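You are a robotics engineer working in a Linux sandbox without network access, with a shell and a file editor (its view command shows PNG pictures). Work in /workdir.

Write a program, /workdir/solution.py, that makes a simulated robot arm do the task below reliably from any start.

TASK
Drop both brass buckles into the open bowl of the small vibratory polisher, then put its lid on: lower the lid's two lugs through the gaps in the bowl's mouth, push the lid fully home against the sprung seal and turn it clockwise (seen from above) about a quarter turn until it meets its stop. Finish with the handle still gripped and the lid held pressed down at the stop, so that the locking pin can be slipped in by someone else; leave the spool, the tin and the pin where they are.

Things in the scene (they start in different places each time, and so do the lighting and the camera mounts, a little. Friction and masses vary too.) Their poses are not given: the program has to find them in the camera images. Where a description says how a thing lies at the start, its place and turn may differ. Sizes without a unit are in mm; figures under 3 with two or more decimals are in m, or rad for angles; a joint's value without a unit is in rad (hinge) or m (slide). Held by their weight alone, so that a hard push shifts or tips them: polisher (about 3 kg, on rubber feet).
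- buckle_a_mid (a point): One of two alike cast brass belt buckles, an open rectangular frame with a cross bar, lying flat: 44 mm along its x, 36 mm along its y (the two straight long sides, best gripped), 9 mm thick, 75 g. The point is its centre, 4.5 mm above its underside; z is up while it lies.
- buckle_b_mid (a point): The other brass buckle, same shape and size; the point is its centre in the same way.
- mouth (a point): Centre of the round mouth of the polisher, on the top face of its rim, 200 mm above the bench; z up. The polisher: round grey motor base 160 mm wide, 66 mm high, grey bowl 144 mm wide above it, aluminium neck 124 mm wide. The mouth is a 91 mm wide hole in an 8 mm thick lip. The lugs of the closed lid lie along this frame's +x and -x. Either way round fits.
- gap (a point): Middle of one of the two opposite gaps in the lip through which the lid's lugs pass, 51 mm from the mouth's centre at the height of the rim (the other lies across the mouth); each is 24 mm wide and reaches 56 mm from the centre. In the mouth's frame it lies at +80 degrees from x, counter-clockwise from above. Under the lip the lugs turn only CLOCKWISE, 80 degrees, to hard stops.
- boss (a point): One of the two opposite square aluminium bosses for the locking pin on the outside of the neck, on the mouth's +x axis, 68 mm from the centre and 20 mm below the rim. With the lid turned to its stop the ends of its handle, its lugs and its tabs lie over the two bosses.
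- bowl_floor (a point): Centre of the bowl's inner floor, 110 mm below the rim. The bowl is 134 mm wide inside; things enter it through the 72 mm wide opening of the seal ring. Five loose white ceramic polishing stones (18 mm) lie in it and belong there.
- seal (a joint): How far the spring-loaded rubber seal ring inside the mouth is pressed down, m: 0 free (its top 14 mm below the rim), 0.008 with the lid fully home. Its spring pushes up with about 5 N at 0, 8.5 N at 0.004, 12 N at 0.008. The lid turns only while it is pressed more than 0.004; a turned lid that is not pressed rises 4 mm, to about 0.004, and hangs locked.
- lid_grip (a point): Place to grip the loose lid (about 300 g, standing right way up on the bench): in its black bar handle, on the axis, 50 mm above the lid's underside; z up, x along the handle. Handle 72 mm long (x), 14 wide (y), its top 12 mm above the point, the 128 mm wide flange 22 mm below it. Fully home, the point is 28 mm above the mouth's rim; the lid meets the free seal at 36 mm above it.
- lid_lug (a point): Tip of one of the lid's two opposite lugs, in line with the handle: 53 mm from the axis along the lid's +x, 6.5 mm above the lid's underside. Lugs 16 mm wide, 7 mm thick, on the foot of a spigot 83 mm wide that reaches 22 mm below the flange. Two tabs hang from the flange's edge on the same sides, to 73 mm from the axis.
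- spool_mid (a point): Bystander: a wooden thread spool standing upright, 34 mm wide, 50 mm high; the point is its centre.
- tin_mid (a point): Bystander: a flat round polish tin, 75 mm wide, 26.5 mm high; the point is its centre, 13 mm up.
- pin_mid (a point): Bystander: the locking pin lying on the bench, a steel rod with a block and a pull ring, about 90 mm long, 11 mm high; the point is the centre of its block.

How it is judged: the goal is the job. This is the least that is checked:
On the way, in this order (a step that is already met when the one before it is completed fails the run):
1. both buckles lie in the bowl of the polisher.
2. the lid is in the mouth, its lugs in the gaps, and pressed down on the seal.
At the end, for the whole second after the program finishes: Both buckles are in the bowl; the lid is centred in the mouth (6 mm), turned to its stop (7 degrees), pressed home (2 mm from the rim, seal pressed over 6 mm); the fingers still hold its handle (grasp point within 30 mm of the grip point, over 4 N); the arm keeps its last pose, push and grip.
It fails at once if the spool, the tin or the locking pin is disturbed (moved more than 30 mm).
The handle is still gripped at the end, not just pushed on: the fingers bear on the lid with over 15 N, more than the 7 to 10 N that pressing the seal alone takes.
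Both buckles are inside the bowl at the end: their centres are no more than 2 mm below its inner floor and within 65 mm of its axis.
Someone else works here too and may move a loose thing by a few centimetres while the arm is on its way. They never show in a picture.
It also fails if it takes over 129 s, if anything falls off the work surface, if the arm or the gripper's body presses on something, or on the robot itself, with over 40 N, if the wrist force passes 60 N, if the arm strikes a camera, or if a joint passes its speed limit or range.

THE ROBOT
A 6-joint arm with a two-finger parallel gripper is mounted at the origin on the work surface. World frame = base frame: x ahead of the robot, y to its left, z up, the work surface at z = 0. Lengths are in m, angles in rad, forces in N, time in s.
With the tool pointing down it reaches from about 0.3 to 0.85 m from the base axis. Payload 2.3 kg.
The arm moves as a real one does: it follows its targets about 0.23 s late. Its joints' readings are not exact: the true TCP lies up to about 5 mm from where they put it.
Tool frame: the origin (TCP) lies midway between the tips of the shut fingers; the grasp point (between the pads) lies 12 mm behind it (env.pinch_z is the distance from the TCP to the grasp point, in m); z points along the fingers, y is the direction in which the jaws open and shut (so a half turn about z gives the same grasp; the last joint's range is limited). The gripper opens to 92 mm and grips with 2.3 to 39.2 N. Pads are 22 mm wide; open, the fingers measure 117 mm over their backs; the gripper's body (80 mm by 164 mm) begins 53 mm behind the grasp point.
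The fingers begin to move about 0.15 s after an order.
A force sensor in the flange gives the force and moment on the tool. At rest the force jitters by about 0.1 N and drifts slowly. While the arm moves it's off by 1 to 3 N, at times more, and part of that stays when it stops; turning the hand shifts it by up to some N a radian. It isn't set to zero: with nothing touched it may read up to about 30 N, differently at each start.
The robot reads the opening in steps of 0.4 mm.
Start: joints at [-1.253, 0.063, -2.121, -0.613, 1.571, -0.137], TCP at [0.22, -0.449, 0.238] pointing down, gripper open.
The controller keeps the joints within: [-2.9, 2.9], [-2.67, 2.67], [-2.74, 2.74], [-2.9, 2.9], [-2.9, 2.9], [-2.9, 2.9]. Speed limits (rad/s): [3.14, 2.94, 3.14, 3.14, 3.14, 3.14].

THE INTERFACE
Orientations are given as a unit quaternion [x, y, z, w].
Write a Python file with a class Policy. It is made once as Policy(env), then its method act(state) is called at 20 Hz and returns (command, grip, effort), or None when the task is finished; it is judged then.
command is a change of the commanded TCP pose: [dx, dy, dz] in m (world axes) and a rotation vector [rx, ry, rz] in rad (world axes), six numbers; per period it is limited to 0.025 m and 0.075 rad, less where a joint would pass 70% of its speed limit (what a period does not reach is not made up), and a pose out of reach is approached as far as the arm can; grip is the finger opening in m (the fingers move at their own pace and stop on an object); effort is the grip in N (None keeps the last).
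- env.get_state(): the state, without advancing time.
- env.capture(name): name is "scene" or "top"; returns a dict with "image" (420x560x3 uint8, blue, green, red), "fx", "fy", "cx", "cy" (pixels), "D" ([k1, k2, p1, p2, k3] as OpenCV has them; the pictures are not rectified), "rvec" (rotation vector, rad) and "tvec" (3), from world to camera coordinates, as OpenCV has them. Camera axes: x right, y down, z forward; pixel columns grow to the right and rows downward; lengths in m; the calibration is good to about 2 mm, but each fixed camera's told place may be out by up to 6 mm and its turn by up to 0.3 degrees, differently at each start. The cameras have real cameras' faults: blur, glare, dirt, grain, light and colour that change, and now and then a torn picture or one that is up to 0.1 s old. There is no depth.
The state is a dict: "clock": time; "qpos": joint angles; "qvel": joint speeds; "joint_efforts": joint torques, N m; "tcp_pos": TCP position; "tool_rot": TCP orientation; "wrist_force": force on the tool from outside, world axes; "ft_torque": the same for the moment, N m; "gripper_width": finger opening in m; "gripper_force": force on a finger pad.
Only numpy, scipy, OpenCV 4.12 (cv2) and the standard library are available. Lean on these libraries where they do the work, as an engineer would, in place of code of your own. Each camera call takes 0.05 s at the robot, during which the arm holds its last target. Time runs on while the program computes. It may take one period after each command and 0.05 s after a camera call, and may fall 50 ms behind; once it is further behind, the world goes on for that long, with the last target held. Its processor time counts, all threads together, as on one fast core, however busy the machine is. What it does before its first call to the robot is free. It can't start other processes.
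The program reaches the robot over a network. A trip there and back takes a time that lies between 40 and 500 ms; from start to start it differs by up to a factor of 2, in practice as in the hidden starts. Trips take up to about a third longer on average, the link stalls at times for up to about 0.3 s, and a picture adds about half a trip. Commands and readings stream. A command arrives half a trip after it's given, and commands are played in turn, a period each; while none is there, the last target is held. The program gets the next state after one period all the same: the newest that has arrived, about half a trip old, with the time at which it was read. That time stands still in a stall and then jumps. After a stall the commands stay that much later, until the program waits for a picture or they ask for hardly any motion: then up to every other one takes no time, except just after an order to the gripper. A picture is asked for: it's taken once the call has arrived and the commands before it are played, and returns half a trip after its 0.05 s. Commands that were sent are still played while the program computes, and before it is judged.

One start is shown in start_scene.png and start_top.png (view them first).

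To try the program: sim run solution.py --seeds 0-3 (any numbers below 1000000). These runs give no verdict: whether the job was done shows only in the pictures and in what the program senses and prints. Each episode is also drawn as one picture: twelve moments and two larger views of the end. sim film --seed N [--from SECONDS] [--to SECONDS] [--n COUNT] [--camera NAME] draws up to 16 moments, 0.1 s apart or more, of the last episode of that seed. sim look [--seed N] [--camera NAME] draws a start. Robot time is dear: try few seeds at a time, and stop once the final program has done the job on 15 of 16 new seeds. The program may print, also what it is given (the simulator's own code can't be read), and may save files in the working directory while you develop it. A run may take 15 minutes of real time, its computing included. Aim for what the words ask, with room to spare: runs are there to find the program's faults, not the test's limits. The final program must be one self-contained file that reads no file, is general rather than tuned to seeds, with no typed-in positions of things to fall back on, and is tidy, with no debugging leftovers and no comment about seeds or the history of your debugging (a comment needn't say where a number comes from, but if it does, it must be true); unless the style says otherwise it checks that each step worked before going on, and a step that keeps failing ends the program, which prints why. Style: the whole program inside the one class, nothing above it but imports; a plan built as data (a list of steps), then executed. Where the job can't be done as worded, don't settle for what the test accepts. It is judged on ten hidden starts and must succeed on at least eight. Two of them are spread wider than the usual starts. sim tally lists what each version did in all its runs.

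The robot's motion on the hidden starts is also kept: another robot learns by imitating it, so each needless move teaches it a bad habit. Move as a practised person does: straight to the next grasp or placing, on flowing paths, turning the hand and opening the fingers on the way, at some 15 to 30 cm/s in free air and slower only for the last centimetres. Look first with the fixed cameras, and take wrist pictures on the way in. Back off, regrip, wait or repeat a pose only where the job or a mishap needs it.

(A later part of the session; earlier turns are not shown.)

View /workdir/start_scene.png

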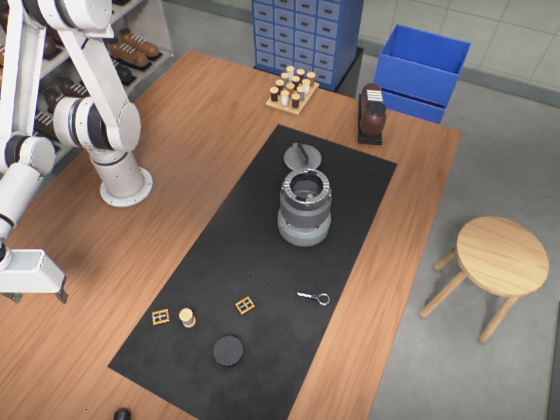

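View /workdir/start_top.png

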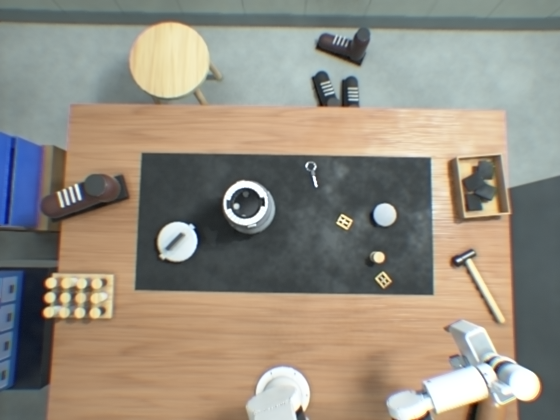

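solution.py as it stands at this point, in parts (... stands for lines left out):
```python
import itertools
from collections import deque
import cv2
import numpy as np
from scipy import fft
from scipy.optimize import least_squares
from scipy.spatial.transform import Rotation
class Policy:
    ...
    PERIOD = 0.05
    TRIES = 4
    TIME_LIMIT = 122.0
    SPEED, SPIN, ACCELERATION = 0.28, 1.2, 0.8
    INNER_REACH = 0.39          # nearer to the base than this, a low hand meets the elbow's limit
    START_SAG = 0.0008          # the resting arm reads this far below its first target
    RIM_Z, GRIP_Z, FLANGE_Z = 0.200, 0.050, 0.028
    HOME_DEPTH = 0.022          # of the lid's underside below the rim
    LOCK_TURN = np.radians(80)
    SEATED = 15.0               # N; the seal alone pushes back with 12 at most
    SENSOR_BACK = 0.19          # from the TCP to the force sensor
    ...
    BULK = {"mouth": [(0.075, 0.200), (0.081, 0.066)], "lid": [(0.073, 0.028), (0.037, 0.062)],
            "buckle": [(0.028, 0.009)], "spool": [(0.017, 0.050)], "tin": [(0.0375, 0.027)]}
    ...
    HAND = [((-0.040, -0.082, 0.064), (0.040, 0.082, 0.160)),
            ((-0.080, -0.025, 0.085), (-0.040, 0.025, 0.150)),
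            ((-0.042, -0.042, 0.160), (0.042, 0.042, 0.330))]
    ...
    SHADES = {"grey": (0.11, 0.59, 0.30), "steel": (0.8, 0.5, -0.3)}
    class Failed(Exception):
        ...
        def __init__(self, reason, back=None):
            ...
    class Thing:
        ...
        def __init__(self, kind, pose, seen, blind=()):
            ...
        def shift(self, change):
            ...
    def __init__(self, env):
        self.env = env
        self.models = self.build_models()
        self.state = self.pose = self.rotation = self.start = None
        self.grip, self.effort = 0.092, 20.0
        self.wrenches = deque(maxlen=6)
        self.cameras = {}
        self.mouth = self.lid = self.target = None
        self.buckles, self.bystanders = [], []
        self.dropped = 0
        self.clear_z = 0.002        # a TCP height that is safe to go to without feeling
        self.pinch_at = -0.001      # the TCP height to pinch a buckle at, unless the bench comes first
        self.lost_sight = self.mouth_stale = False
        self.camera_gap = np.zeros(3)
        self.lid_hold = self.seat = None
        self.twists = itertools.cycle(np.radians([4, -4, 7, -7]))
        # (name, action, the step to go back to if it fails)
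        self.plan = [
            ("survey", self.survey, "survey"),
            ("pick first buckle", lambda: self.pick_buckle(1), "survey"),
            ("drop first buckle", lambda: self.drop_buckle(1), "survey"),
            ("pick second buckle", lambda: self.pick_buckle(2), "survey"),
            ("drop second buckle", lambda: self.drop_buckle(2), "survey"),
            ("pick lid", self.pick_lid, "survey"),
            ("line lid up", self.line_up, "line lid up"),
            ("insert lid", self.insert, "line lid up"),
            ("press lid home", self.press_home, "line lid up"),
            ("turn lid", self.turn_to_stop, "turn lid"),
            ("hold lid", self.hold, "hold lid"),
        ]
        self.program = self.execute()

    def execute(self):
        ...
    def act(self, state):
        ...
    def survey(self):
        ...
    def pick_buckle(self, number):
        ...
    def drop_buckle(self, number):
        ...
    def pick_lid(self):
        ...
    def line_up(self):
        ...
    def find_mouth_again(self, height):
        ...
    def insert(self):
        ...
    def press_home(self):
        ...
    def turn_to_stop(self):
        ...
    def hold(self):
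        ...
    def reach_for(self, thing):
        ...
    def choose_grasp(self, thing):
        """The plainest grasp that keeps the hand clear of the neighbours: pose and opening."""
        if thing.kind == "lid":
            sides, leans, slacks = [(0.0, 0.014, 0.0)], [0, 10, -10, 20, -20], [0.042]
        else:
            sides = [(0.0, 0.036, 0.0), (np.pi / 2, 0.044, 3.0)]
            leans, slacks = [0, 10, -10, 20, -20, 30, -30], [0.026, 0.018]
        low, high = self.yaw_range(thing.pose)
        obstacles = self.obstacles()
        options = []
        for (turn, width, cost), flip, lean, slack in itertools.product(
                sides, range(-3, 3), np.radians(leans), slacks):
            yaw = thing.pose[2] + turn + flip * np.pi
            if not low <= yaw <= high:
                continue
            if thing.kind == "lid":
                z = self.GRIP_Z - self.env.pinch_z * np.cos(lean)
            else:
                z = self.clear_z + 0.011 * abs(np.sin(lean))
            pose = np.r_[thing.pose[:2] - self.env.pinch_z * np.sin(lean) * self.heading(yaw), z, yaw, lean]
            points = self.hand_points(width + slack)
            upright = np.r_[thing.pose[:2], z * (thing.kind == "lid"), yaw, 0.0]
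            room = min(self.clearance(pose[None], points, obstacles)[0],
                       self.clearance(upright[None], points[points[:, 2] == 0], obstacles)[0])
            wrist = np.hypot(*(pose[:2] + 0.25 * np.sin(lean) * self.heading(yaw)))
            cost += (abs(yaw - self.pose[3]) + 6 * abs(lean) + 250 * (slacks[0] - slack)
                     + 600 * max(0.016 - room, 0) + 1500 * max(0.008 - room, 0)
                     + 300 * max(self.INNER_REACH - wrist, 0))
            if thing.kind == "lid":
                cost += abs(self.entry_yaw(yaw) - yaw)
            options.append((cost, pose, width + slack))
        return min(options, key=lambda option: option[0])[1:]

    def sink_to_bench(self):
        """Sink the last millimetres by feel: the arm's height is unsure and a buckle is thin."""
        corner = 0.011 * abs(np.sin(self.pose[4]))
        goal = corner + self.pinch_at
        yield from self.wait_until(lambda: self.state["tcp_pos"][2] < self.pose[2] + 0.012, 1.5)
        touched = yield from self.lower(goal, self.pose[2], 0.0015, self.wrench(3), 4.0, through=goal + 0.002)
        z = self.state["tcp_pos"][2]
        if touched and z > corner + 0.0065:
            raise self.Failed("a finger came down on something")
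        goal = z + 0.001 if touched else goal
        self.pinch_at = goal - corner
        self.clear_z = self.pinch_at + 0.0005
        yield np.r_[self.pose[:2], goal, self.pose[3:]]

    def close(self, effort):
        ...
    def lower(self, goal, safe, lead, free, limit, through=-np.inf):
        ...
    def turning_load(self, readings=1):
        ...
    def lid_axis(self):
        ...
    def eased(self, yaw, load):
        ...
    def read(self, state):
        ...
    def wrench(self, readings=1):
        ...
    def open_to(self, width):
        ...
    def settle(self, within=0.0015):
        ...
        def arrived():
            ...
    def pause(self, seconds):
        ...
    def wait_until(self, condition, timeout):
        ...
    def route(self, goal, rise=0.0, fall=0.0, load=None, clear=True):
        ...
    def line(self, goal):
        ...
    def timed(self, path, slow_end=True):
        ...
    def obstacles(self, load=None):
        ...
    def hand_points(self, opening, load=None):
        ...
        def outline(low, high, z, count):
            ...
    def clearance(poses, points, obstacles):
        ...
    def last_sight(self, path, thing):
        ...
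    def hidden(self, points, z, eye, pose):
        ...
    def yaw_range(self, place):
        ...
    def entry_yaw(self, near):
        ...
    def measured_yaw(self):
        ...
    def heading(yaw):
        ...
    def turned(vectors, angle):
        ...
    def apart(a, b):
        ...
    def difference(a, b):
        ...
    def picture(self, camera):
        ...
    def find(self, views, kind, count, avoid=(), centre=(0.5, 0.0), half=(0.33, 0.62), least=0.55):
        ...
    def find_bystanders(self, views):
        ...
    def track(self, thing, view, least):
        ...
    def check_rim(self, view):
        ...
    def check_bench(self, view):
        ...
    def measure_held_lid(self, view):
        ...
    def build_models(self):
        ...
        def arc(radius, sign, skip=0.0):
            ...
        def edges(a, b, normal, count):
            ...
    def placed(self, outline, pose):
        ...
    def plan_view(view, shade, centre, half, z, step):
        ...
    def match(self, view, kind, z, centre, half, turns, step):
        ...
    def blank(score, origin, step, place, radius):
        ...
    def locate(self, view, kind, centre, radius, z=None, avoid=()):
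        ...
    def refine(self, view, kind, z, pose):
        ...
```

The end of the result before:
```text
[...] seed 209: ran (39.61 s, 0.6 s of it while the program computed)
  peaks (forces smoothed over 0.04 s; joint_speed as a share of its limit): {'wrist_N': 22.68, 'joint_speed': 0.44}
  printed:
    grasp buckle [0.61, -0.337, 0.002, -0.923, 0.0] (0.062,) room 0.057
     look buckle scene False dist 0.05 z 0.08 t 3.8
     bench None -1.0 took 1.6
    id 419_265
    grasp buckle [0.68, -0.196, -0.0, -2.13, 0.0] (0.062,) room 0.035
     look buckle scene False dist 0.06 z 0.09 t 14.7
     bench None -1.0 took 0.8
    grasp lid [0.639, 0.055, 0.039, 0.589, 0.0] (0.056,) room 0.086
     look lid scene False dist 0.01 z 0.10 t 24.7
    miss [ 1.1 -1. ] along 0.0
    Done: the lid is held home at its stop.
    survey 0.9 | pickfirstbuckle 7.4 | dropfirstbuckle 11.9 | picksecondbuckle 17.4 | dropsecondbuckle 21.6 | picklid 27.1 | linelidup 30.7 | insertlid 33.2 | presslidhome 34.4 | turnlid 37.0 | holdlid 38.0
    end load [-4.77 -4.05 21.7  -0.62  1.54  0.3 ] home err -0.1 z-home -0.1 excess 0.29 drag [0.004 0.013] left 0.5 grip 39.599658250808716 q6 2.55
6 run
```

```bash
cd /workdir; python3 - <<'E'
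s=open('solution.py').read()
def rep(a,b):
    global s
    assert s.count(a)==1,a
    s=s.replace(a,b)
rep("        obstacles = self.obstacles()\n","        obstacles = self.obstacles() - [0, 0, 0, 0.004]     # heights are surer than places\n")
rep("0.0015, self.wrench(3), 4.0, through=goal + 0.002)","0.0012, self.wrench(3), 4.0,\n                                        through=goal + 0.0013)")
rep("self.clear_z = 0.002 ","self.clear_z = 0.0015")
rep("self.pinch_at = -0.001 ","self.pinch_at = -0.0005")
open('solution.py','w').write(s)
E
sed -n 1,480p solution.py; sim film --seed 206 --from 28 --to 35 --n 4
```

```bash
cd /workdir; python3 - <<'E'
import cv2,glob,numpy as np
t=[]
for s in (200,205,206,207,208,209):
    f=sorted(glob.glob(f'pics/film_*_{s}.png'))[-1]; im=cv2.imread(f)[675:,600:]
    t.append(cv2.resize(im[70:290,210:430],None,fx=2.7,fy=2.7,interpolation=cv2.INTER_CUBIC))
cv2.imwrite('pics/m.png',np.vstack([np.hstack(t[:3]),np.hstack(t[3:])]))
E
```

View /workdir/pics/m.png

```text
import itertools
from collections import deque

import cv2
import numpy as np
from scipy import fft
from scipy.optimize import least_squares
from scipy.spatial.transform import Rotation


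class Policy:
    """Drops two buckles into the polisher, then fits, presses and turns its bayonet lid.

    A hand pose is (x, y, z, yaw, lean): the TCP, the heading of the tool's x axis, and how far
    the hand leans towards that heading. A thing's pose is (x, y, yaw). Every step is a generator
    that yields one hand pose per period and raises Failed when its check does not hold.
    """

    PERIOD = 0.05
    TRIES = 4
    TIME_LIMIT = 122.0
    SPEED, SPIN, ACCELERATION = 0.28, 1.2, 0.8
    INNER_REACH = 0.39          # nearer to the base than this, a low hand meets the elbow's limit
    START_SAG = 0.0008          # the resting arm reads this far below its first target

    RIM_Z, GRIP_Z, FLANGE_Z = 0.200, 0.050, 0.028
    HOME_DEPTH = 0.022          # of the lid's underside below the rim
    LOCK_TURN = np.radians(80)
    SEATED = 15.0               # N; the seal alone pushes back with 12 at most
    SENSOR_BACK = 0.19          # from the TCP to the force sensor

    # Upright cylinders (radius, height) that the hand has to keep clear of.
    BULK = {"mouth": [(0.075, 0.200), (0.081, 0.066)], "lid": [(0.073, 0.028), (0.037, 0.062)],
            "buckle": [(0.028, 0.009)], "spool": [(0.017, 0.050)], "tin": [(0.0375, 0.027)]}
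    # Boxes (low corner, high corner) of body, bracket and wrist, with z from the TCP up the hand.
    HAND = [((-0.040, -0.082, 0.064), (0.040, 0.082, 0.160)),
            ((-0.080, -0.025, 0.085), (-0.040, 0.025, 0.150)),
            ((-0.042, -0.042, 0.160), (0.042, 0.042, 0.330))]

    # Mixes of blue, green and red; in "steel" aluminium is bright and the wooden bench is dark.
    SHADES = {"grey": (0.11, 0.59, 0.30), "steel": (0.8, 0.5, -0.3)}

    class Failed(Exception):
        """A step's check did not hold; `back` overrides the step that the plan goes back to."""

        def __init__(self, reason, back=None):
            super().__init__(reason)
            self.back = back

    class Thing:
        """A thing's best pose, and its pose as each camera, with its own error, would see it."""

        def __init__(self, kind, pose, seen, blind=()):
            self.kind, self.pose, self.seen, self.blind = kind, pose, seen, blind

        def shift(self, change):
            self.pose = self.pose + change
            self.seen = {camera: pose + change for camera, pose in self.seen.items()}

    # ---------------------------------------------------------------- the plan

    def __init__(self, env):
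        self.env = env
        self.models = self.build_models()
        self.state = self.pose = self.rotation = self.start = None
        self.grip, self.effort = 0.092, 20.0
        self.wrenches = deque(maxlen=6)
        self.cameras = {}
        self.mouth = self.lid = self.target = None
        self.buckles, self.bystanders = [], []
        self.dropped = 0
        self.clear_z = 0.0015       # a TCP height that is safe to go to without feeling
        self.pinch_at = -0.0005     # the TCP height to pinch a buckle at, unless the bench comes first
        self.lost_sight = self.mouth_stale = False
        self.camera_gap = np.zeros(3)
        self.lid_hold = self.seat = None
        self.twists = itertools.cycle(np.radians([4, -4, 7, -7]))
        # (name, action, the step to go back to if it fails)
        self.plan = [
            ("survey", self.survey, "survey"),
            ("pick first buckle", lambda: self.pick_buckle(1), "survey"),
            ("drop first buckle", lambda: self.drop_buckle(1), "survey"),
            ("pick second buckle", lambda: self.pick_buckle(2), "survey"),
            ("drop second buckle", lambda: self.drop_buckle(2), "survey"),
            ("pick lid", self.pick_lid, "survey"),
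            ("line lid up", self.line_up, "line lid up"),
            ("insert lid", self.insert, "line lid up"),
            ("press lid home", self.press_home, "line lid up"),
            ("turn lid", self.turn_to_stop, "turn lid"),
            ("hold lid", self.hold, "hold lid"),
        ]
        self.program = self.execute()

    def execute(self):
        names = [name for name, _, _ in self.plan]
        failures = dict.fromkeys(names, 0)
        index = 0
        while index < len(self.plan):
            name, action, back = self.plan[index]
            try:
                yield from action()
                index += 1
            except self.Failed as reason:
                failures[name] += 1
                if failures[name] >= self.TRIES:
                    print(f"Giving up: '{name}' keeps failing: {reason}")
                    return
                back = reason.back or back
                print(f"'{name}' failed: {reason}; going back to '{back}'")
                index = names.index(back)
        print("Done: the lid is held home at its stop.")

    def act(self, state):
        self.read(state)
        if self.pose is None:
            self.rotation = Rotation.from_quat(state["tool_rot"])
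            self.pose = np.r_[state["tcp_pos"] + [0, 0, self.START_SAG], self.measured_yaw(), 0.0]
            self.start = self.pose.copy()
        if state["clock"] > self.TIME_LIMIT:
            print("Giving up: out of time.")
            return None
        pose = next(self.program, None)
        if pose is None:
            return None
        rotation = Rotation.from_euler("ZYX", [pose[3], pose[4], np.pi])
        command = np.r_[pose[:3] - self.pose[:3], (rotation * self.rotation.inv()).as_rotvec()]
        self.pose, self.rotation = np.array(pose), rotation
        return command, self.grip, self.effort

    # ---------------------------------------------------------------- the steps

    def survey(self):
        """Find everything with both cameras, from the start pose where the arm hides nothing."""
        if np.linalg.norm(self.pose[:3] - self.start[:3]) > 0.01:
            yield from self.open_to(max(self.grip, self.state["gripper_width"] + 0.016))
            yield from self.timed(self.route(self.start, rise=0.07))
            yield from self.settle()
        views = [self.picture("top"), self.picture("scene")]
        mouths = self.find(views, "mouth", 1)
        if not mouths:
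            raise self.Failed("the polisher is not in sight")
        self.mouth, self.mouth_stale = mouths[0], False
        self.camera_gap = (self.mouth.seen["scene"] - self.mouth.seen["top"]) * [1, 1, 0]
        if self.dropped:
            self.check_rim(views[1])
        lids = self.find(views, "lid", 1, avoid=mouths)
        if not lids:
            raise self.Failed("the lid is not in sight")
        buckles = self.find(views, "buckle", 2, avoid=mouths + lids)
        if len(buckles) + self.dropped < 2:
            raise self.Failed("a buckle is not in sight")
        self.lid, self.dropped = lids[0], 2 - len(buckles)
        self.buckles = sorted(buckles, key=lambda b: self.apart(b.pose, self.pose)
                              - self.apart(b.pose, self.mouth.pose))
        self.bystanders = self.find_bystanders(views)

    def pick_buckle(self, number):
        if self.dropped >= number:
            return
        yield from self.reach_for(self.buckles[0])
        yield from self.sink_to_bench()
        width = yield from self.close(20.0)
        if not 0.033 < width < 0.048:
            self.pinch_at = -0.006
            raise self.Failed("the fingers did not close on the buckle's sides")
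        self.buckles.pop(0)

    def drop_buckle(self, number):
        if self.dropped >= number:
            return
        for _ in range(self.TRIES):
            goal = np.r_[self.mouth.pose[:2], self.RIM_Z + 0.006, self.pose[3:]]
            goal[2] += 0.011 * abs(np.sin(goal[4]))
            goal[3] = np.clip(goal[3], *self.yaw_range(goal))
            yield from self.timed(self.route(goal, rise=0.02, load="buckle"))
            if not self.track(self.mouth, self.picture("scene"), least=0.45):
                break
        yield from self.settle(0.003)
        if self.state["gripper_force"] < 0.3 * self.effort or self.state["gripper_width"] < 0.02:
            self.pinch_at = -0.006
            raise self.Failed("the buckle slipped out on the way")
        yield from self.open_to(self.state["gripper_width"] + 0.018)
        self.dropped = number

    def pick_lid(self):
        yield from self.reach_for(self.lid)
        yield from self.settle(0.006)
        width = yield from self.close(39.0)
        if not 0.011 < width < 0.019:
            raise self.Failed("the fingers did not close on the lid's handle")
        self.lid_hold = {"height": self.state["tcp_pos"][2], "yaw": self.pose[3], "along": 0.0,
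                         "offset": self.lid.pose[:2] - self.pose[:2], "drag": [0.0, 0.4]}

    def line_up(self):
        """Hold the lid over the mouth and measure both in one camera, whose error then cancels."""
        hold = self.lid_hold
        height = self.RIM_Z + hold["height"] + 0.045
        if self.mouth_stale:
            yield from self.find_mouth_again(height)
        yaw = self.entry_yaw(self.pose[3])
        goal = np.r_[self.mouth.pose[:2] - self.turned(hold["offset"], yaw - hold["yaw"]),
                     height, yaw, self.pose[4]]
        yield from self.timed(self.route(goal, rise=0.02, load="lid"))
        yield from self.settle(0.004)
        view = self.picture("scene")
        if not 0.011 < self.state["gripper_width"] < 0.019:
            raise self.Failed("the lid slipped out on the way", back="survey")
        if self.track(self.mouth, view, least=0.45):
            raise self.Failed("the polisher has been moved")
        miss = self.mouth.seen["scene"][:2] - self.measure_held_lid(view)[:2]
        # The part of the miss that turns with the hand is the grip's offset along the handle.
        at_pick = self.heading(hold["yaw"])
        error = np.linalg.lstsq(np.vstack([np.eye(2) - np.outer(self.heading(yaw), at_pick), 0.5 * np.eye(2)]),
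                                np.r_[-miss, 0, 0], rcond=None)[0]
        hold["along"] = -error @ at_pick
        self.seat = goal + np.r_[miss, 0, 0, 0]

    def find_mouth_again(self, height):
        """Carry the lid to the side of the polisher that is away from both cameras, and look."""
        place = self.mouth.pose[:2] + [0, 0.2]
        place *= min(1, 0.68 / np.hypot(*place))
        goal = np.r_[place, height, np.clip(self.pose[3], *self.yaw_range(place)), self.pose[4]]
        yield from self.timed(self.route(goal, rise=0.02, load="lid"))
        yield from self.settle(0.01)
        found = self.find([self.picture("top"), self.picture("scene")], "mouth", 1,
                          centre=self.mouth.pose, half=(0.08, 0.08))
        if not found:
            raise self.Failed("the polisher is not in sight")
        self.mouth, self.mouth_stale = found[0], False

    def insert(self):
        """Lower spigot and lugs through the lip; where they catch, step away from that side."""
        hold, seat, yaw = self.lid_hold, self.seat, self.seat[3]
        level = self.RIM_Z + hold["height"]
        seat[2] = level + 0.001
        for attempt in range(4):
            yield from self.timed(self.route(seat, fall=0.012 * (attempt == 0), clear=False))
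            if attempt == 0:
                hold["free"] = self.wrench(6)
            if not (yield from self.lower(level - 0.016, level - 0.002, 0.0035, hold["free"], 4.5,
                                          through=level - 0.006)):
                return
            depth = level - self.state["tcp_pos"][2]
            print(f"The lid caught on the lip at a depth of {depth * 1000:.1f} mm")
            yield from self.pause(0.6)
            load = self.wrench(5) - hold["free"]
            lever = np.array([-load[4], load[3]]) / max(load[2], 2.0) - self.lid_axis()
            on_lug = depth > 0.0025         # the lugs begin 3 mm up the spigot
            if np.hypot(*lever) > 0.015:
                seat[:2] -= (0.0015 if on_lug else 0.0035) * lever / np.hypot(*lever)
            if on_lug:
                seat[3] = yaw + next(self.twists)
            yield from self.timed(self.line(np.r_[self.pose[:2], level + 0.003, self.pose[3:]]))
            yield from self.settle(0.002)
        self.mouth_stale = True
        raise self.Failed("the lugs do not pass the gaps")

    def press_home(self):
        """Press until the force rises past the seal's, which is where the flange meets the rim."""
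        hold = self.lid_hold
        home = self.RIM_Z + hold["height"] - self.HOME_DEPTH
        met = yield from self.lower(home - 0.009, home - 0.0025, 0.003, hold["free"], self.SEATED)
        reached = self.state["tcp_pos"]
        if not met or reached[2] > home + 0.004:
            raise self.Failed(f"the lid stopped {(reached[2] - home) * 1000:.0f} mm from its home")
        hold["home"] = reached[2]
        # Under the push the arm gives way sideways as well as upwards.
        give = np.clip(reached[:2] - self.pose[:2], -0.002, 0.002)
        yield np.r_[self.pose[:2] - give, reached[2] - 0.0034, self.pose[3:]]

    def turn_to_stop(self):
        """Turn about the lid's axis, yielding to side forces, until the moment shows the stop."""
        hold = self.lid_hold
        stop = self.seat[3] - self.LOCK_TURN
        rate, samples = 0.0, []
        for _ in range(int(9 / self.PERIOD)):
            load, left, excess = self.turning_load()
            if excess > (0.25 if left < 3 else 0.6):
                break
            # Friction plus the sensor's shift with the hand's turn make a straight line.
            if 7 < left < 70 and self.state["qvel"][5] > 0.05:
                samples.append((left, load[5]))
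                angles, moments = np.transpose(samples[-30:])
                hold["drag"] = (np.polyfit(angles, moments, 1) if np.ptp(angles) > 15
                                else [0.0, max(np.median(moments), 0.2)])
            rate = min(rate + 0.12, 0.8, 0.12 + 3.0 * max(self.pose[3] - stop, 0))
            furthest = stop + np.radians(np.clip(left - 2.5, -12, -0.5))
            yield self.eased(max(self.pose[3] - rate * self.PERIOD, furthest), load)
        else:
            raise self.Failed("no stop was felt")
        if left > 7:
            back = np.r_[self.pose[:2], self.pose[2] - 0.0007, self.measured_yaw() + 0.03, self.pose[4]]
            yield from self.timed(self.line(back))
            yield from self.pause(1.0)
            raise self.Failed(f"the lid jammed {left:.0f} degrees before its stop")
        yield self.eased(max(self.pose[3], self.measured_yaw() - np.radians(1.8)), load)

    def hold(self):
        """Keep the lugs against their stops, and check the push and the grip that will be kept."""
        for _ in range(int(0.9 / self.PERIOD)):
            load, _, excess = self.turning_load(3)
            yaw = self.pose[3] if excess > 0.12 else min(self.pose[3], self.measured_yaw() - np.radians(1))
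            yield self.eased(yaw, load)
        if load[2] < 12.5 or self.state["tcp_pos"][2] > self.lid_hold["home"] + 0.001:
            yield self.pose - [0, 0, 0.0008, 0, 0]
            raise self.Failed(f"the lid is pressed with only {load[2]:.0f} N")
        if excess < 0.08:
            raise self.Failed("the lid is not bearing on its stop")
        if self.state["gripper_force"] < 25:
            raise self.Failed("the grip on the handle is loose")

    # ---------------------------------------------------------------- grasping and contact

    def reach_for(self, thing):
        """Go to the grasp, looking once more from late on the way, in case the thing was moved."""
        self.target = thing
        try:
            goal, opening = self.choose_grasp(thing)
            in_mouth = self.apart(self.pose, self.mouth.pose) < 0.05
            path = self.route(goal, rise=0.015 * in_mouth, fall=0.035)
            cut, looks = self.last_sight(path, thing)
            for pose in self.timed(path[:cut + 1], slow_end=False):
                if not in_mouth or self.state["tcp_pos"][2] > self.RIM_Z + 0.015:
                    self.grip = opening
                yield pose
            self.grip = opening
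            for camera, visible in looks:
                view = self.picture(camera)
                moved = self.track(thing, view, least=max(0.7 * visible, 0.45))
                if moved is not None:
                    break
            if moved is None and not self.lost_sight:
                self.lost_sight = True
                raise self.Failed(f"the {thing.kind} is no longer in sight")
            self.lost_sight = False
            if in_mouth:
                self.check_rim(view)
                self.check_bench(view)
            if moved:
                goal, self.grip = self.choose_grasp(thing)
                path, cut = self.route(goal, fall=0.035), 0
        finally:
            self.target = None
        free = self.wrench()
        for pose in self.timed(path[cut:]):
            if np.linalg.norm((self.wrench() - free)[:3]) > 18:
                raise self.Failed(f"the hand met something on its way to the {thing.kind}")
            yield pose

    def choose_grasp(self, thing):
        """The plainest grasp that keeps the hand clear of the neighbours: pose and opening."""
        if thing.kind == "lid":
            sides, leans, slacks = [(0.0, 0.014, 0.0)], [0, 10, -10, 20, -20], [0.042]
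        else:
            sides = [(0.0, 0.036, 0.0), (np.pi / 2, 0.044, 3.0)]
            leans, slacks = [0, 10, -10, 20, -20, 30, -30], [0.026, 0.018]
        low, high = self.yaw_range(thing.pose)
        obstacles = self.obstacles() - [0, 0, 0, 0.004]     # heights are surer than places
        options = []
        for (turn, width, cost), flip, lean, slack in itertools.product(
                sides, range(-3, 3), np.radians(leans), slacks):
            yaw = thing.pose[2] + turn + flip * np.pi
            if not low <= yaw <= high:
                continue
            if thing.kind == "lid":
                z = self.GRIP_Z - self.env.pinch_z * np.cos(lean)
            else:
                z = self.clear_z + 0.011 * abs(np.sin(lean))
            pose = np.r_[thing.pose[:2] - self.env.pinch_z * np.sin(lean) * self.heading(yaw), z, yaw, lean]
            points = self.hand_points(width + slack)
            upright = np.r_[thing.pose[:2], z * (thing.kind == "lid"), yaw, 0.0]
            room = min(self.clearance(pose[None], points, obstacles)[0],
                       self.clearance(upright[None], points[points[:, 2] == 0], obstacles)[0])
            wrist = np.hypot(*(pose[:2] + 0.25 * np.sin(lean) * self.heading(yaw)))
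            cost += (abs(yaw - self.pose[3]) + 6 * abs(lean) + 250 * (slacks[0] - slack)
                     + 600 * max(0.016 - room, 0) + 1500 * max(0.008 - room, 0)
                     + 300 * max(self.INNER_REACH - wrist, 0))
            if thing.kind == "lid":
                cost += abs(self.entry_yaw(yaw) - yaw)
            options.append((cost, pose, width + slack))
        return min(options, key=lambda option: option[0])[1:]

    def sink_to_bench(self):
        """Sink the last millimetres by feel: the arm's height is unsure and a buckle is thin."""
        corner = 0.011 * abs(np.sin(self.pose[4]))
        goal = corner + self.pinch_at
        yield from self.wait_until(lambda: self.state["tcp_pos"][2] < self.pose[2] + 0.012, 1.5)
        touched = yield from self.lower(goal, self.pose[2], 0.0012, self.wrench(3), 4.0,
                                        through=goal + 0.0013)
        z = self.state["tcp_pos"][2]
        if touched and z > corner + 0.0065:
            raise self.Failed("a finger came down on something")
        goal = z + 0.001 if touched else goal
        self.pinch_at = goal - corner
        self.clear_z = self.pinch_at + 0.0005
        yield np.r_[self.pose[:2], goal, self.pose[3:]]

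    def close(self, effort):
        """Close the fingers and return their opening once they hold still."""
        self.grip, self.effort = 0.0, effort
        widths = []
        for _ in range(int(2.5 / self.PERIOD)):
            yield self.pose
            if self.state["gripper_force"] > 0.8 * effort or self.state["gripper_width"] < 0.004:
                widths.append(self.state["gripper_width"])
                if len(widths) >= 3 and np.ptp(widths[-3:]) < 0.0006:
                    break
        return self.state["gripper_width"]

    def lower(self, goal, safe, lead, free, limit, through=-np.inf):
        """Sink until the force passes the limit (True) or the reading passes `through` (False).

        Readings come late, so below `safe` the target stays within `lead` of the last reading:
        that bounds the force of a contact however slow the link is.
        """
        for _ in range(int(6 / self.PERIOD)):
            z = self.state["tcp_pos"][2]
            if (self.wrench() - free)[2] > limit:
                return True
            if z < through:
                break
            lowest = max(goal, min(safe, z - lead), self.pose[2] - 0.03 * self.PERIOD)
            yield np.r_[self.pose[:2], min(self.pose[2], lowest), self.pose[3:]]
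        return False

    def turning_load(self, readings=1):
        """The wrench on the lid, the degrees left to its stop, and the moment beyond plain drag."""
        load = self.wrench(readings) - self.lid_hold["free"]
        left = np.degrees(self.measured_yaw() - self.seat[3] + self.LOCK_TURN)
        return load, left, load[5] - np.polyval(self.lid_hold["drag"], left)

    def lid_axis(self):
        """From the TCP to the held lid's axis."""
        hold, yaw = self.lid_hold, self.pose[3]
        return self.turned(hold["offset"], yaw - hold["yaw"]) + hold["along"] * self.heading(yaw)

    def eased(self, yaw, load):
        """The pose turned to `yaw` about the lid's axis and moved a little with any side force."""
        pose, axis, side = self.pose.copy(), self.lid_axis(), np.hypot(*load[:2])
        pose[:2] += axis - self.turned(axis, yaw - pose[3])
        pose[:2] += load[:2] / max(side, 1) * np.clip(side - 5, 0, 10) * 0.0003 * self.PERIOD
        pose[3] = yaw
        return pose

    def read(self, state):
        """Take in a state, and note its force and its moment about the TCP."""
        self.state = state
        back = Rotation.from_quat(state["tool_rot"]).apply([0, 0, -self.SENSOR_BACK])
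        force = np.asarray(state["wrist_force"])
        self.wrenches.append(np.r_[force, state["ft_torque"] + np.cross(back, force)])

    def wrench(self, readings=1):
        return np.mean(list(self.wrenches)[-readings:], axis=0)

    def open_to(self, width):
        self.grip = min(width, 0.092)
        yield from self.wait_until(lambda: self.state["gripper_width"] > self.grip - 0.01, 2.0)

    def settle(self, within=0.0015):
        """Wait for the arm to arrive in free air; make up once for any motion that it has lost."""
        def arrived():
            return np.linalg.norm(self.state["tcp_pos"] - self.pose[:3]) < within

        yield from self.wait_until(arrived, 2.0)
        if not arrived() and np.abs(self.state["qvel"]).max() < 0.02:
            goal = self.pose
            self.pose = np.r_[self.state["tcp_pos"], self.measured_yaw(), goal[4]]
            self.rotation = Rotation.from_quat(self.state["tool_rot"])
            yield from self.timed(self.line(goal))
            yield from self.pause(0.8)
            if not arrived():
                self.pose = np.r_[self.state["tcp_pos"], goal[3:]]

    def pause(self, seconds):
        yield from self.wait_until(lambda: False, seconds)

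    def wait_until(self, condition, timeout):
        for _ in range(round(timeout / self.PERIOD)):
            if condition():
                return
picture: /workdir/pics/part_1_206.png
```

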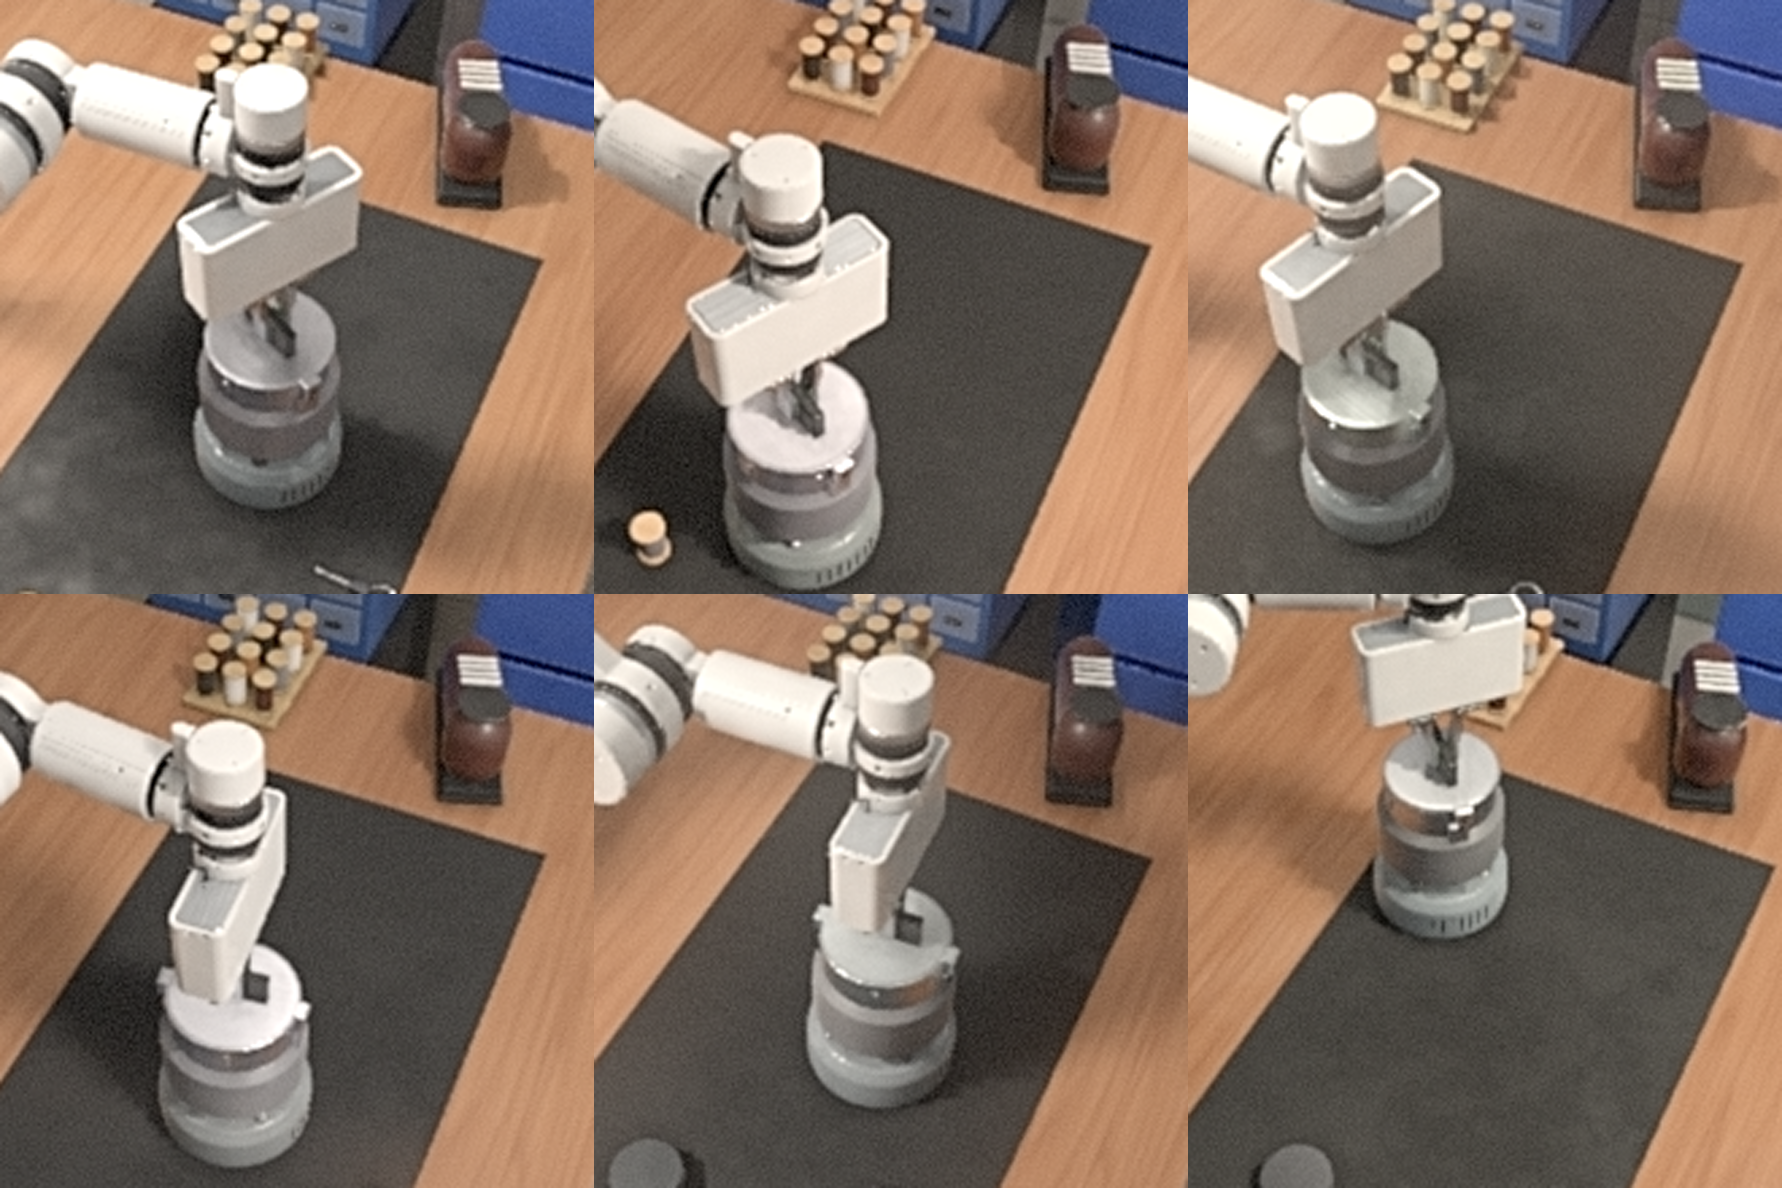

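```bash
cd /workdir; python3 - <<'E'
s=open('solution.py').read()
def rep(a,b):
    global s
    assert s.count(a)>=1,a
    s=s.replace(a,b)
rep("self.pinch_at = -0.006","self.pinch_at = self.BELOW_BENCH")
rep("    SENSOR_BACK =","    BELOW_BENCH = -0.006        # after a poor grip, aim this low so as to be sure to feel the bench\n    SENSOR_BACK =")
rep("            load, _, excess = self.turning_load(3)","            load, left, excess = self.turning_load(3)")
rep('''            raise self.Failed("the grip on the handle is loose")
''','''            raise self.Failed("the grip on the handle is loose")
        print(f"Lid turned {np.degrees(self.LOCK_TURN) - left:.0f} degrees, on its stop with {excess:.2f} N m, "
              f"pressed with {load[2]:.0f} N, gripped with {self.state['gripper_force']:.0f} N")
''')
rep('print("Done: the lid is held home at its stop.")','print("Done.")')
rep("        self.camera_gap = np.zeros(3)\n","        self.camera_gap = np.zeros(3)   # where the scene camera puts a thing, less where the top one does\n")
open('solution.py','w').write(s)
E
sed -n 485,760p solution.py; sim run solution.py --seeds 1000-1007 | grep -v drawn
```

```text

    # ---------------------------------------------------------------- paths

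    def route(self, goal, rise=0.0, fall=0.0, load=None, clear=True):
        """The shortest of a family of arcs that keeps clear, with upright ends if asked for."""
        up = np.array([0, 0, 1.0, 0, 0])
        first, last = self.pose + rise * up, goal + fall * up
        t = np.linspace(0, 1, 41)[:, None]
        low, tall = 0.25 * min(self.apart(first, last), 0.2), [0.08, 0.15, 0.22, 0.3, 0.4]
        arcs = [(1 - t) ** 3 * first + 3 * t * (1 - t) ** 2 * (first + a * up)
                + 3 * t ** 2 * (1 - t) * (last + b * up) + t ** 3 * last
                for a in [low * (rise > 0)] + tall for b in [low * (fall > 0)] + tall]
        inner = min(self.INNER_REACH, np.hypot(*first[:2]), np.hypot(*last[:2]))
        bulge, middle = 4 * t * (1 - t), (first[:2] + last[:2]) / 2
        lack = ((inner - np.linalg.norm(arcs[0][1:-1, :2], axis=1)) / bulge[1:-1, 0]).max()
        arcs = [arc + bulge * max(lack, 0) * np.r_[middle / np.hypot(*middle), 0, 0, 0] for arc in arcs]
        arcs.sort(key=lambda arc: np.linalg.norm(np.diff(arc[:, :3], axis=0), axis=1).sum())
        best, least = arcs[0], np.inf
        if clear:
            points, obstacles = self.hand_points(max(self.grip, 0.04), load), self.obstacles(load)
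            ends = np.array([first, last])
            room = self.clearance(ends, points, obstacles)
            for arc in arcs:
                away = np.linalg.norm(arc[::2, None, :2] - ends[:, :2], axis=2)
                wanted = np.minimum((room + 0.2 * away).min(1), 0.025)
                lack = (wanted - self.clearance(arc[::2], points, obstacles)).max()
                if lack < least - 0.002:
                    best, least = arc, lack
                if lack < 0.002:
                    break
        return np.vstack([np.linspace(self.pose, first, 6)[:-1], best, np.linspace(last, goal, 9)[1:]])

    def line(self, goal):
        return np.linspace(self.pose, goal, 12)

    def timed(self, path, slow_end=True):
        """The path sampled once per period, easing in and out and slow on the last centimetres."""
        change = np.diff(path, axis=0)
        length = np.maximum(np.linalg.norm(change[:, :3], axis=1),
                            np.linalg.norm(change[:, 3:], axis=1) * self.SPEED / self.SPIN)
        s = np.r_[0, np.cumsum(length)]
        if s[-1] < 1e-5:
            return path[-1:]
        fine = np.linspace(0, s[-1], 300)
        speed = np.minimum(np.sqrt(2 * self.ACCELERATION * np.minimum(fine, s[-1] - fine)) + 0.01, self.SPEED)
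        if slow_end:
            speed = np.minimum(speed, 0.025 + 2.8 * (s[-1] - fine))
        clock = np.r_[0, np.cumsum(2 * np.diff(fine) / (speed[1:] + speed[:-1]))]
        ticks = np.linspace(0, clock[-1], int(np.ceil(clock[-1] / self.PERIOD)) + 1)[1:]
        along = np.interp(ticks, clock, fine)
        return np.column_stack([np.interp(along, s, column) for column in path.T])

    def obstacles(self, load=None):
        """Rows of (x, y, radius, height)."""
        things = [self.mouth, *self.buckles] + ([] if load == "lid" else [self.lid])
        rows = [(*thing.pose[:2], *size) for thing in things if thing is not self.target
                for size in self.BULK[thing.kind]]
        return np.array(rows + self.bystanders)

    def hand_points(self, opening, load=None):
        """Points on the undersides of the hand, the fingers and what they carry."""
        def outline(low, high, z, count):
            corners = np.array([low[:2], (high[0], low[1]), high[:2], (low[0], high[1]), low[:2]])
            ring = np.linspace(corners[:-1], corners[1:], count, endpoint=False).reshape(-1, 2)
            return np.c_[ring, np.full(len(ring), z)]

        parts = [outline(*self.HAND[0], self.HAND[0][0][2], 6), outline(*self.HAND[1], self.HAND[1][0][2], 2),
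                 outline((-0.011, -opening / 2 - 0.0125), (0.011, opening / 2 + 0.0125), 0.0, 2)]
        if load == "buckle":
            parts.append(outline((-0.024, -0.018), (0.024, 0.018), -0.003, 2))
        if load == "lid":
            parts.append(outline((-0.065, -0.055), (0.065, 0.055), -self.lid_hold["height"], 4))
        return np.vstack(parts)

    @staticmethod
    def clearance(poses, points, obstacles):
        """For each pose, the least distance from the hand's points to an obstacle."""
        world = points @ Rotation.from_euler("ZY", poses[:, 3:]).as_matrix().transpose(0, 2, 1)
        offset = (world + poses[:, None, :3])[:, :, None]
        radial = np.hypot(offset[..., 0] - obstacles[:, 0], offset[..., 1] - obstacles[:, 1]) - obstacles[:, 2]
        return np.maximum(radial, offset[..., 2] - obstacles[:, 3]).min(axis=(1, 2))

    def last_sight(self, path, thing):
        """Where on the path to look: late, but with the thing in sight. Also (camera, share seen)."""
        outline, z, _ = self.models[thing.kind]
        points = self.placed(outline[::5], thing.pose)[0]
        allowed = 0.55 if thing.kind == "lid" else 0.25
        high = np.flatnonzero(path[:, 2] > path[-1, 2] + 0.055)
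        options = []
        for index in high[::-2]:
            distance = np.linalg.norm(path[index, :3] - path[-1, :3])
            if options and min(options)[0] < distance:
                break
            looks = sorted(((camera, 1 - self.hidden(points, z, eye, path[index]).mean())
                            for camera, eye in self.cameras.items()),
                           key=lambda look: -look[1] + (look[0] in thing.blind))
            unseen = 1 - looks[0][1]
            options.append((distance + 0.15 * unseen + 10 * max(unseen - allowed, 0), index, looks))
        return min(options)[1:]

    def hidden(self, points, z, eye, pose):
        """Which points at height z the arm or the polisher hides from the eye."""
        points = np.c_[points, np.full(len(points), z)]
        share = np.arange(0.005, pose[2] + 0.35 - z, 0.012)[:, None, None] / (eye[2] - z)
        rays = points + share * (eye - points)
        local = (rays - pose[:3]) @ Rotation.from_euler("ZY", pose[3:]).as_matrix()
        hit = np.any([((local > low) & (local < high)).all(2) for low, high in self.HAND], axis=0)
        hit |= (np.linalg.norm(rays[..., :2] - self.mouth.pose[:2], axis=2) < 0.07) & (rays[..., 2] < self.RIM_Z)
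        outward = pose[:2] / np.hypot(*pose[:2])
        hit |= ((np.abs(rays[..., :2] @ [-outward[1], outward[0]]) < 0.07)
                & ((rays[..., :2] - pose[:2]) @ outward < 0) & (rays[..., 2] > pose[2] + 0.23))
        return hit.any(0)

    def yaw_range(self, place):
        """Headings that keep the last joint well within its range at this place."""
        middle = np.arctan2(place[1], place[0]) - 0.14
        return middle - 2.55, middle + 2.55

    def entry_yaw(self, near):
        """The nearest heading with the lugs over the gaps that leaves room for the locking turn."""
        low, high = self.yaw_range(self.mouth.pose)
        options = self.mouth.pose[2] + np.pi * np.arange(-3, 4)
        options = options[(options >= low + self.LOCK_TURN) & (options <= high)]
        return options[np.abs(options - near).argmin()]

    def measured_yaw(self):
        x = Rotation.from_quat(self.state["tool_rot"]).apply([1, 0, 0])
        yaw = np.arctan2(x[1], x[0])
        return yaw if self.pose is None else yaw + 2 * np.pi * round((self.pose[3] - yaw) / (2 * np.pi))

    @staticmethod
    def heading(yaw):
        return np.array([np.cos(yaw), np.sin(yaw)])

    @staticmethod
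    def turned(vectors, angle):
        c, s = np.cos(angle), np.sin(angle)
        return vectors @ np.array([[c, s], [-s, c]])

    @staticmethod
    def apart(a, b):
        return np.hypot(a[0] - b[0], a[1] - b[1])

    @staticmethod
    def difference(a, b):
        """a - b for things that look the same after a half turn."""
        return np.r_[a[:2] - b[:2], (a[2] - b[2] + np.pi / 2) % np.pi - np.pi / 2]

    # ---------------------------------------------------------------- finding things

    def picture(self, camera):
        view = dict(self.env.capture(camera), name=camera)
        view["R"] = cv2.Rodrigues(np.asarray(view["rvec"], float))[0]
        for name, weights in self.SHADES.items():
            view[name] = view["image"].astype(np.float32) @ np.float32(weights)
        self.cameras[camera] = -view["R"].T @ view["tvec"]
        self.read(self.env.get_state())
        return view

    def find(self, views, kind, count, avoid=(), centre=(0.5, 0.0), half=(0.33, 0.62), least=0.55):
        """Up to `count` things of a kind, where the two cameras agree on one."""
        z, step = self.models[kind][1], 0.0025
        turns = np.radians(np.arange(0, 180, 18)) if kind == "buckle" else [0.0]
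        (one, _, origin), (two, _, _) = [self.match(v, kind, z, centre, half, turns, step) for v in views]
        near = np.ones((13, 13), np.uint8)
        total = np.maximum(one + cv2.dilate(two, near), two + cv2.dilate(one, near)) / 2
        for thing in avoid:
            self.blank(total, origin, step, thing.pose, self.BULK[thing.kind][0][0])
        things = []
        for _ in range(count + 2):
            _, best, _, cell = cv2.minMaxLoc(total)
            if best < 0.35 or len(things) == count:
                break
            place = origin + step * np.array(cell)
            self.blank(total, origin, step, place, 0.035)
            (top, a), (scene, b) = [self.locate(view, kind, place, 0.02) for view in views]
            if any(self.apart(top if a > b else scene, thing.pose) < 0.035 for thing in [*things, *avoid]):
                continue
            if min(a, b) > least and self.apart(top, scene) < 0.025:
                gap = self.difference(scene, top)
                share = 0.35 if abs(gap[2]) < 0.06 else float(b > a + 0.05)
                things.append(self.Thing(kind, top + gap * [0.5, 0.5, share], {"top": top, "scene": scene}))
            elif max(a, b) > 0.7 and kind != "mouth":
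                top = top if a > b else scene - self.camera_gap
                things.append(self.Thing(kind, top + self.camera_gap / 2,
                                         {"top": top, "scene": top + self.camera_gap},
                                         blind=["scene" if a > b else "top"]))
        return things

    def find_bystanders(self, views):
        """Cylinders for what lies near the buckles: spool, tin, and thin bright things like the pin."""
        rows = []
        for buckle in self.buckles:
            for kind in ("spool", "tin"):
                rows += [(*thing.pose[:2], *self.BULK[kind][0]) for thing in self.find(
                    views, kind, 1, self.buckles, buckle.pose, (0.14, 0.14), least=0.7)]
            step, ridges = 0.002, []
            for view in views:
                image, _ = self.plan_view(view, "grey", buckle.seen[view["name"]], (0.07, 0.07), 0.005, step)
                ridge = cv2.morphologyEx(cv2.GaussianBlur(image, (0, 0), 0.8), cv2.MORPH_TOPHAT, np.ones((7, 7)))
                ridges.append(cv2.dilate(ridge, np.ones((2, 2))) > 18)
            specks = np.argwhere((ridges[0] & ridges[1])[::2, ::2])[:, ::-1] * 2 * step - 0.07
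            specks += buckle.pose[:2]
            for other in self.buckles:
                local = self.turned(specks - other.pose[:2], -other.pose[2])
                specks = specks[(np.abs(local) > [0.030, 0.026]).any(1)]
            rows += [(*speck, 0.001, 0.011) for speck in specks[::len(specks) // 15 + 1]]
        return rows

    def track(self, thing, view, least):
        """Look for a thing near its place: True if it has moved, False if not, None if unseen."""
        before = thing.seen[view["name"]]
        twins = [b.seen[view["name"]] for b in self.buckles if b is not thing and b.kind == thing.kind]
        pose, score = self.locate(view, thing.kind, before, 0.012)
        if score < 0.75:
            far_pose, far_score = self.locate(view, thing.kind, before, 0.07, avoid=twins)
            if far_score > score + 0.12:
                pose, score = far_pose, far_score
        if score < least:
            return None
        change = self.difference(pose, before)
        if np.hypot(*change[:2]) < 0.004 and (abs(change[2]) < np.radians(10) or score < 0.92):
            return False
        print(f"The {thing.kind} has moved by {np.hypot(*change[:2]) * 1000:.0f} mm")
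        thing.shift(change)
        self.mouth_stale |= thing is self.mouth
        return True

    def check_rim(self, view):
        """No dropped buckle may have stayed on the rim or the seal."""
        mouth = self.mouth.seen[view["name"]]
        pose, score = self.locate(view, "buckle", mouth, 0.06, z=self.RIM_Z)
        if score > 0.75 and self.apart(pose, mouth) > 0.028:
            raise self.Failed("a buckle is lying on the polisher's rim")

    def check_bench(self, view):
        """No dropped buckle may have landed on the bench around the polisher."""
        z, mouth = self.models["buckle"][1], self.mouth.seen[view["name"]]
        score, _, origin = self.match(view, "buckle", z, mouth, (0.22, 0.22),
                                      np.radians(np.arange(0, 180, 18)), 0.0025)
        eye = self.cameras[view["name"]]
        for cell in np.argwhere(score > 0.72):
            place = origin + 0.0025 * cell[::-1]
            if (all(self.apart(place, b.pose) > 0.09 for b in self.buckles)
                    and not self.hidden(place[None], z, eye, self.pose)[0]):
                raise self.Failed("a dropped buckle is lying on the bench")

    def measure_held_lid(self, view):
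        z = self.pose[2] - self.lid_hold["height"] + self.FLANGE_Z
        guess = np.r_[self.mouth.seen["scene"][:2], self.pose[3]]
        score, _, origin = self.match(view, "lid", z, guess, (0.02, 0.02), [guess[2]], 0.0015)
        _, best, _, cell = cv2.minMaxLoc(score)
        if best < 0.3:
            raise self.Failed("the lid in the hand is not in sight")
        guess[:2] = origin + 0.0015 * np.array(cell)
        return self.refine(view, "lid", z, guess)

    # ---------------------------------------------------------------- outlines in pictures

    def build_models(self):
        """Each kind's outline, as rows (x, y, normal towards the darker side), height and shade."""
        def arc(radius, sign, skip=0.0):
            angle = np.linspace(0, 2 * np.pi, 2 * int(np.pi * radius / 0.003), endpoint=False)
            normal = self.heading(angle).T
            return np.c_[radius * normal, sign * normal][np.abs(radius * normal[:, 1]) >= skip]

        def edges(a, b, normal, count):
            rows = np.c_[np.linspace(a, b, count), np.tile(normal, (count, 1))]
            rows = np.vstack([rows, rows * [1, -1, 1, -1]])
            return np.vstack([rows, -rows])

        mouth = np.vstack([arc(0.0617, 1, 0.014), arc(0.045, -1, 0.016),
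                           edges((0.046, 0.0132), (0.052, 0.0135), (0, -1), 6),
                           edges((0.0555, 0.002), (0.055, 0.008), (-1, 0), 2)])
        lid = np.vstack([arc(0.064, 1, 0.014),
                         edges((0.067, 0.0095), (0.071, 0.009), (0, 1), 5),
seed 1000: stopped at 33.22 s: the force at the wrist passed 60 N (33.22 s, 1.09 s of it while the program computed)
  peaks (forces smoothed over 0.04 s; joint_speed as a share of its limit): {'wrist_N': 60.05, 'joint_speed': 0.38}; upsets: ['buckle_a was moved 30 mm at 3.0 s']
  printed:
    The buckle has moved by 30 mm
    'pick lid' failed: the lid is no longer in sight; going back to 'survey'
seed 1001: ran (36.25 s, 0.69 s of it while the program computed)
  peaks (forces smoothed over 0.04 s; joint_speed as a share of its limit): {'wrist_N': 20.33, 'joint_speed': 0.49}; upsets: ['buckle_a was moved 31 mm at 2.7 s']
  printed:
    The buckle has moved by 32 mm
    Lid turned 80 degrees, on its stop with 0.38 N m, pressed with 19 N, gripped with 39 N
    Done.
seed 1002: ran (42.5 s, 0.95 s of it while the program computed)
  peaks (forces smoothed over 0.04 s; joint_speed as a share of its limit): {'wrist_N': 18.01, 'joint_speed': 0.32}
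  printed:
    The lid caught on the lip at a depth of 4.9 mm
    Lid turned 84 degrees, on its stop with 0.53 N m, pressed with 19 N, gripped with 40 N
    Done.
seed 1003: ran (35.38 s, 0.66 s of it while the program computed)
  peaks (forces smoothed over 0.04 s; joint_speed as a share of its limit): {'wrist_N': 19.18, 'joint_speed': 0.52}; upsets: ['buckle_a was moved 34 mm at 2.6 s']
  printed:
    The buckle has moved by 34 mm
    Lid turned 82 degrees, on its stop with 0.51 N m, pressed with 17 N, gripped with 40 N
    Done.
seed 1004: ran (38.11 s, 0.53 s of it while the program computed)
  peaks (forces smoothed over 0.04 s; joint_speed as a share of its limit): {'wrist_N': 19.19, 'joint_speed': 0.48}; upsets: ['buckle_a was moved 32 mm at 2.6 s']
  printed:
    The buckle has moved by 32 mm
    Lid turned 79 degrees, on its stop with 0.14 N m, pressed with 17 N, gripped with 39 N
    Done.
seed 1005: ran (39.12 s, 0.72 s of it while the program computed)
  peaks (forces smoothed over 0.04 s; joint_speed as a share of its limit): {'wrist_N': 27.41, 'joint_speed': 0.31}
  printed:
    Lid turned 90 degrees, on its stop with 0.22 N m, pressed with 14 N, gripped with 41 N
    Done.
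seed 1006: ran (36.93 s, 1.96 s of it while the program computed)
  peaks (forces smoothed over 0.04 s; joint_speed as a share of its limit): {'wrist_N': 22.04, 'joint_speed': 0.5}; upsets: ['buckle_a was moved 27 mm at 3.7 s']
  printed:
    The buckle has moved by 27 mm
    Lid turned 80 degrees, on its stop with 0.29 N m, pressed with 17 N, gripped with 39 N
    Done.
seed 1007: ran (36.05 s, 0.65 s of it while the program computed)
  peaks (forces smoothed over 0.04 s; joint_speed as a share of its limit): {'wrist_N': 21.1, 'joint_speed': 0.5}; upsets: ['buckle_a was moved 19 mm at 2.3 s']
  printed:
    The buckle has moved by 19 mm
    Lid turned 80 degrees, on its stop with 0.37 N m, pressed with 20 N, gripped with 40 N
    Done.
8 run
```

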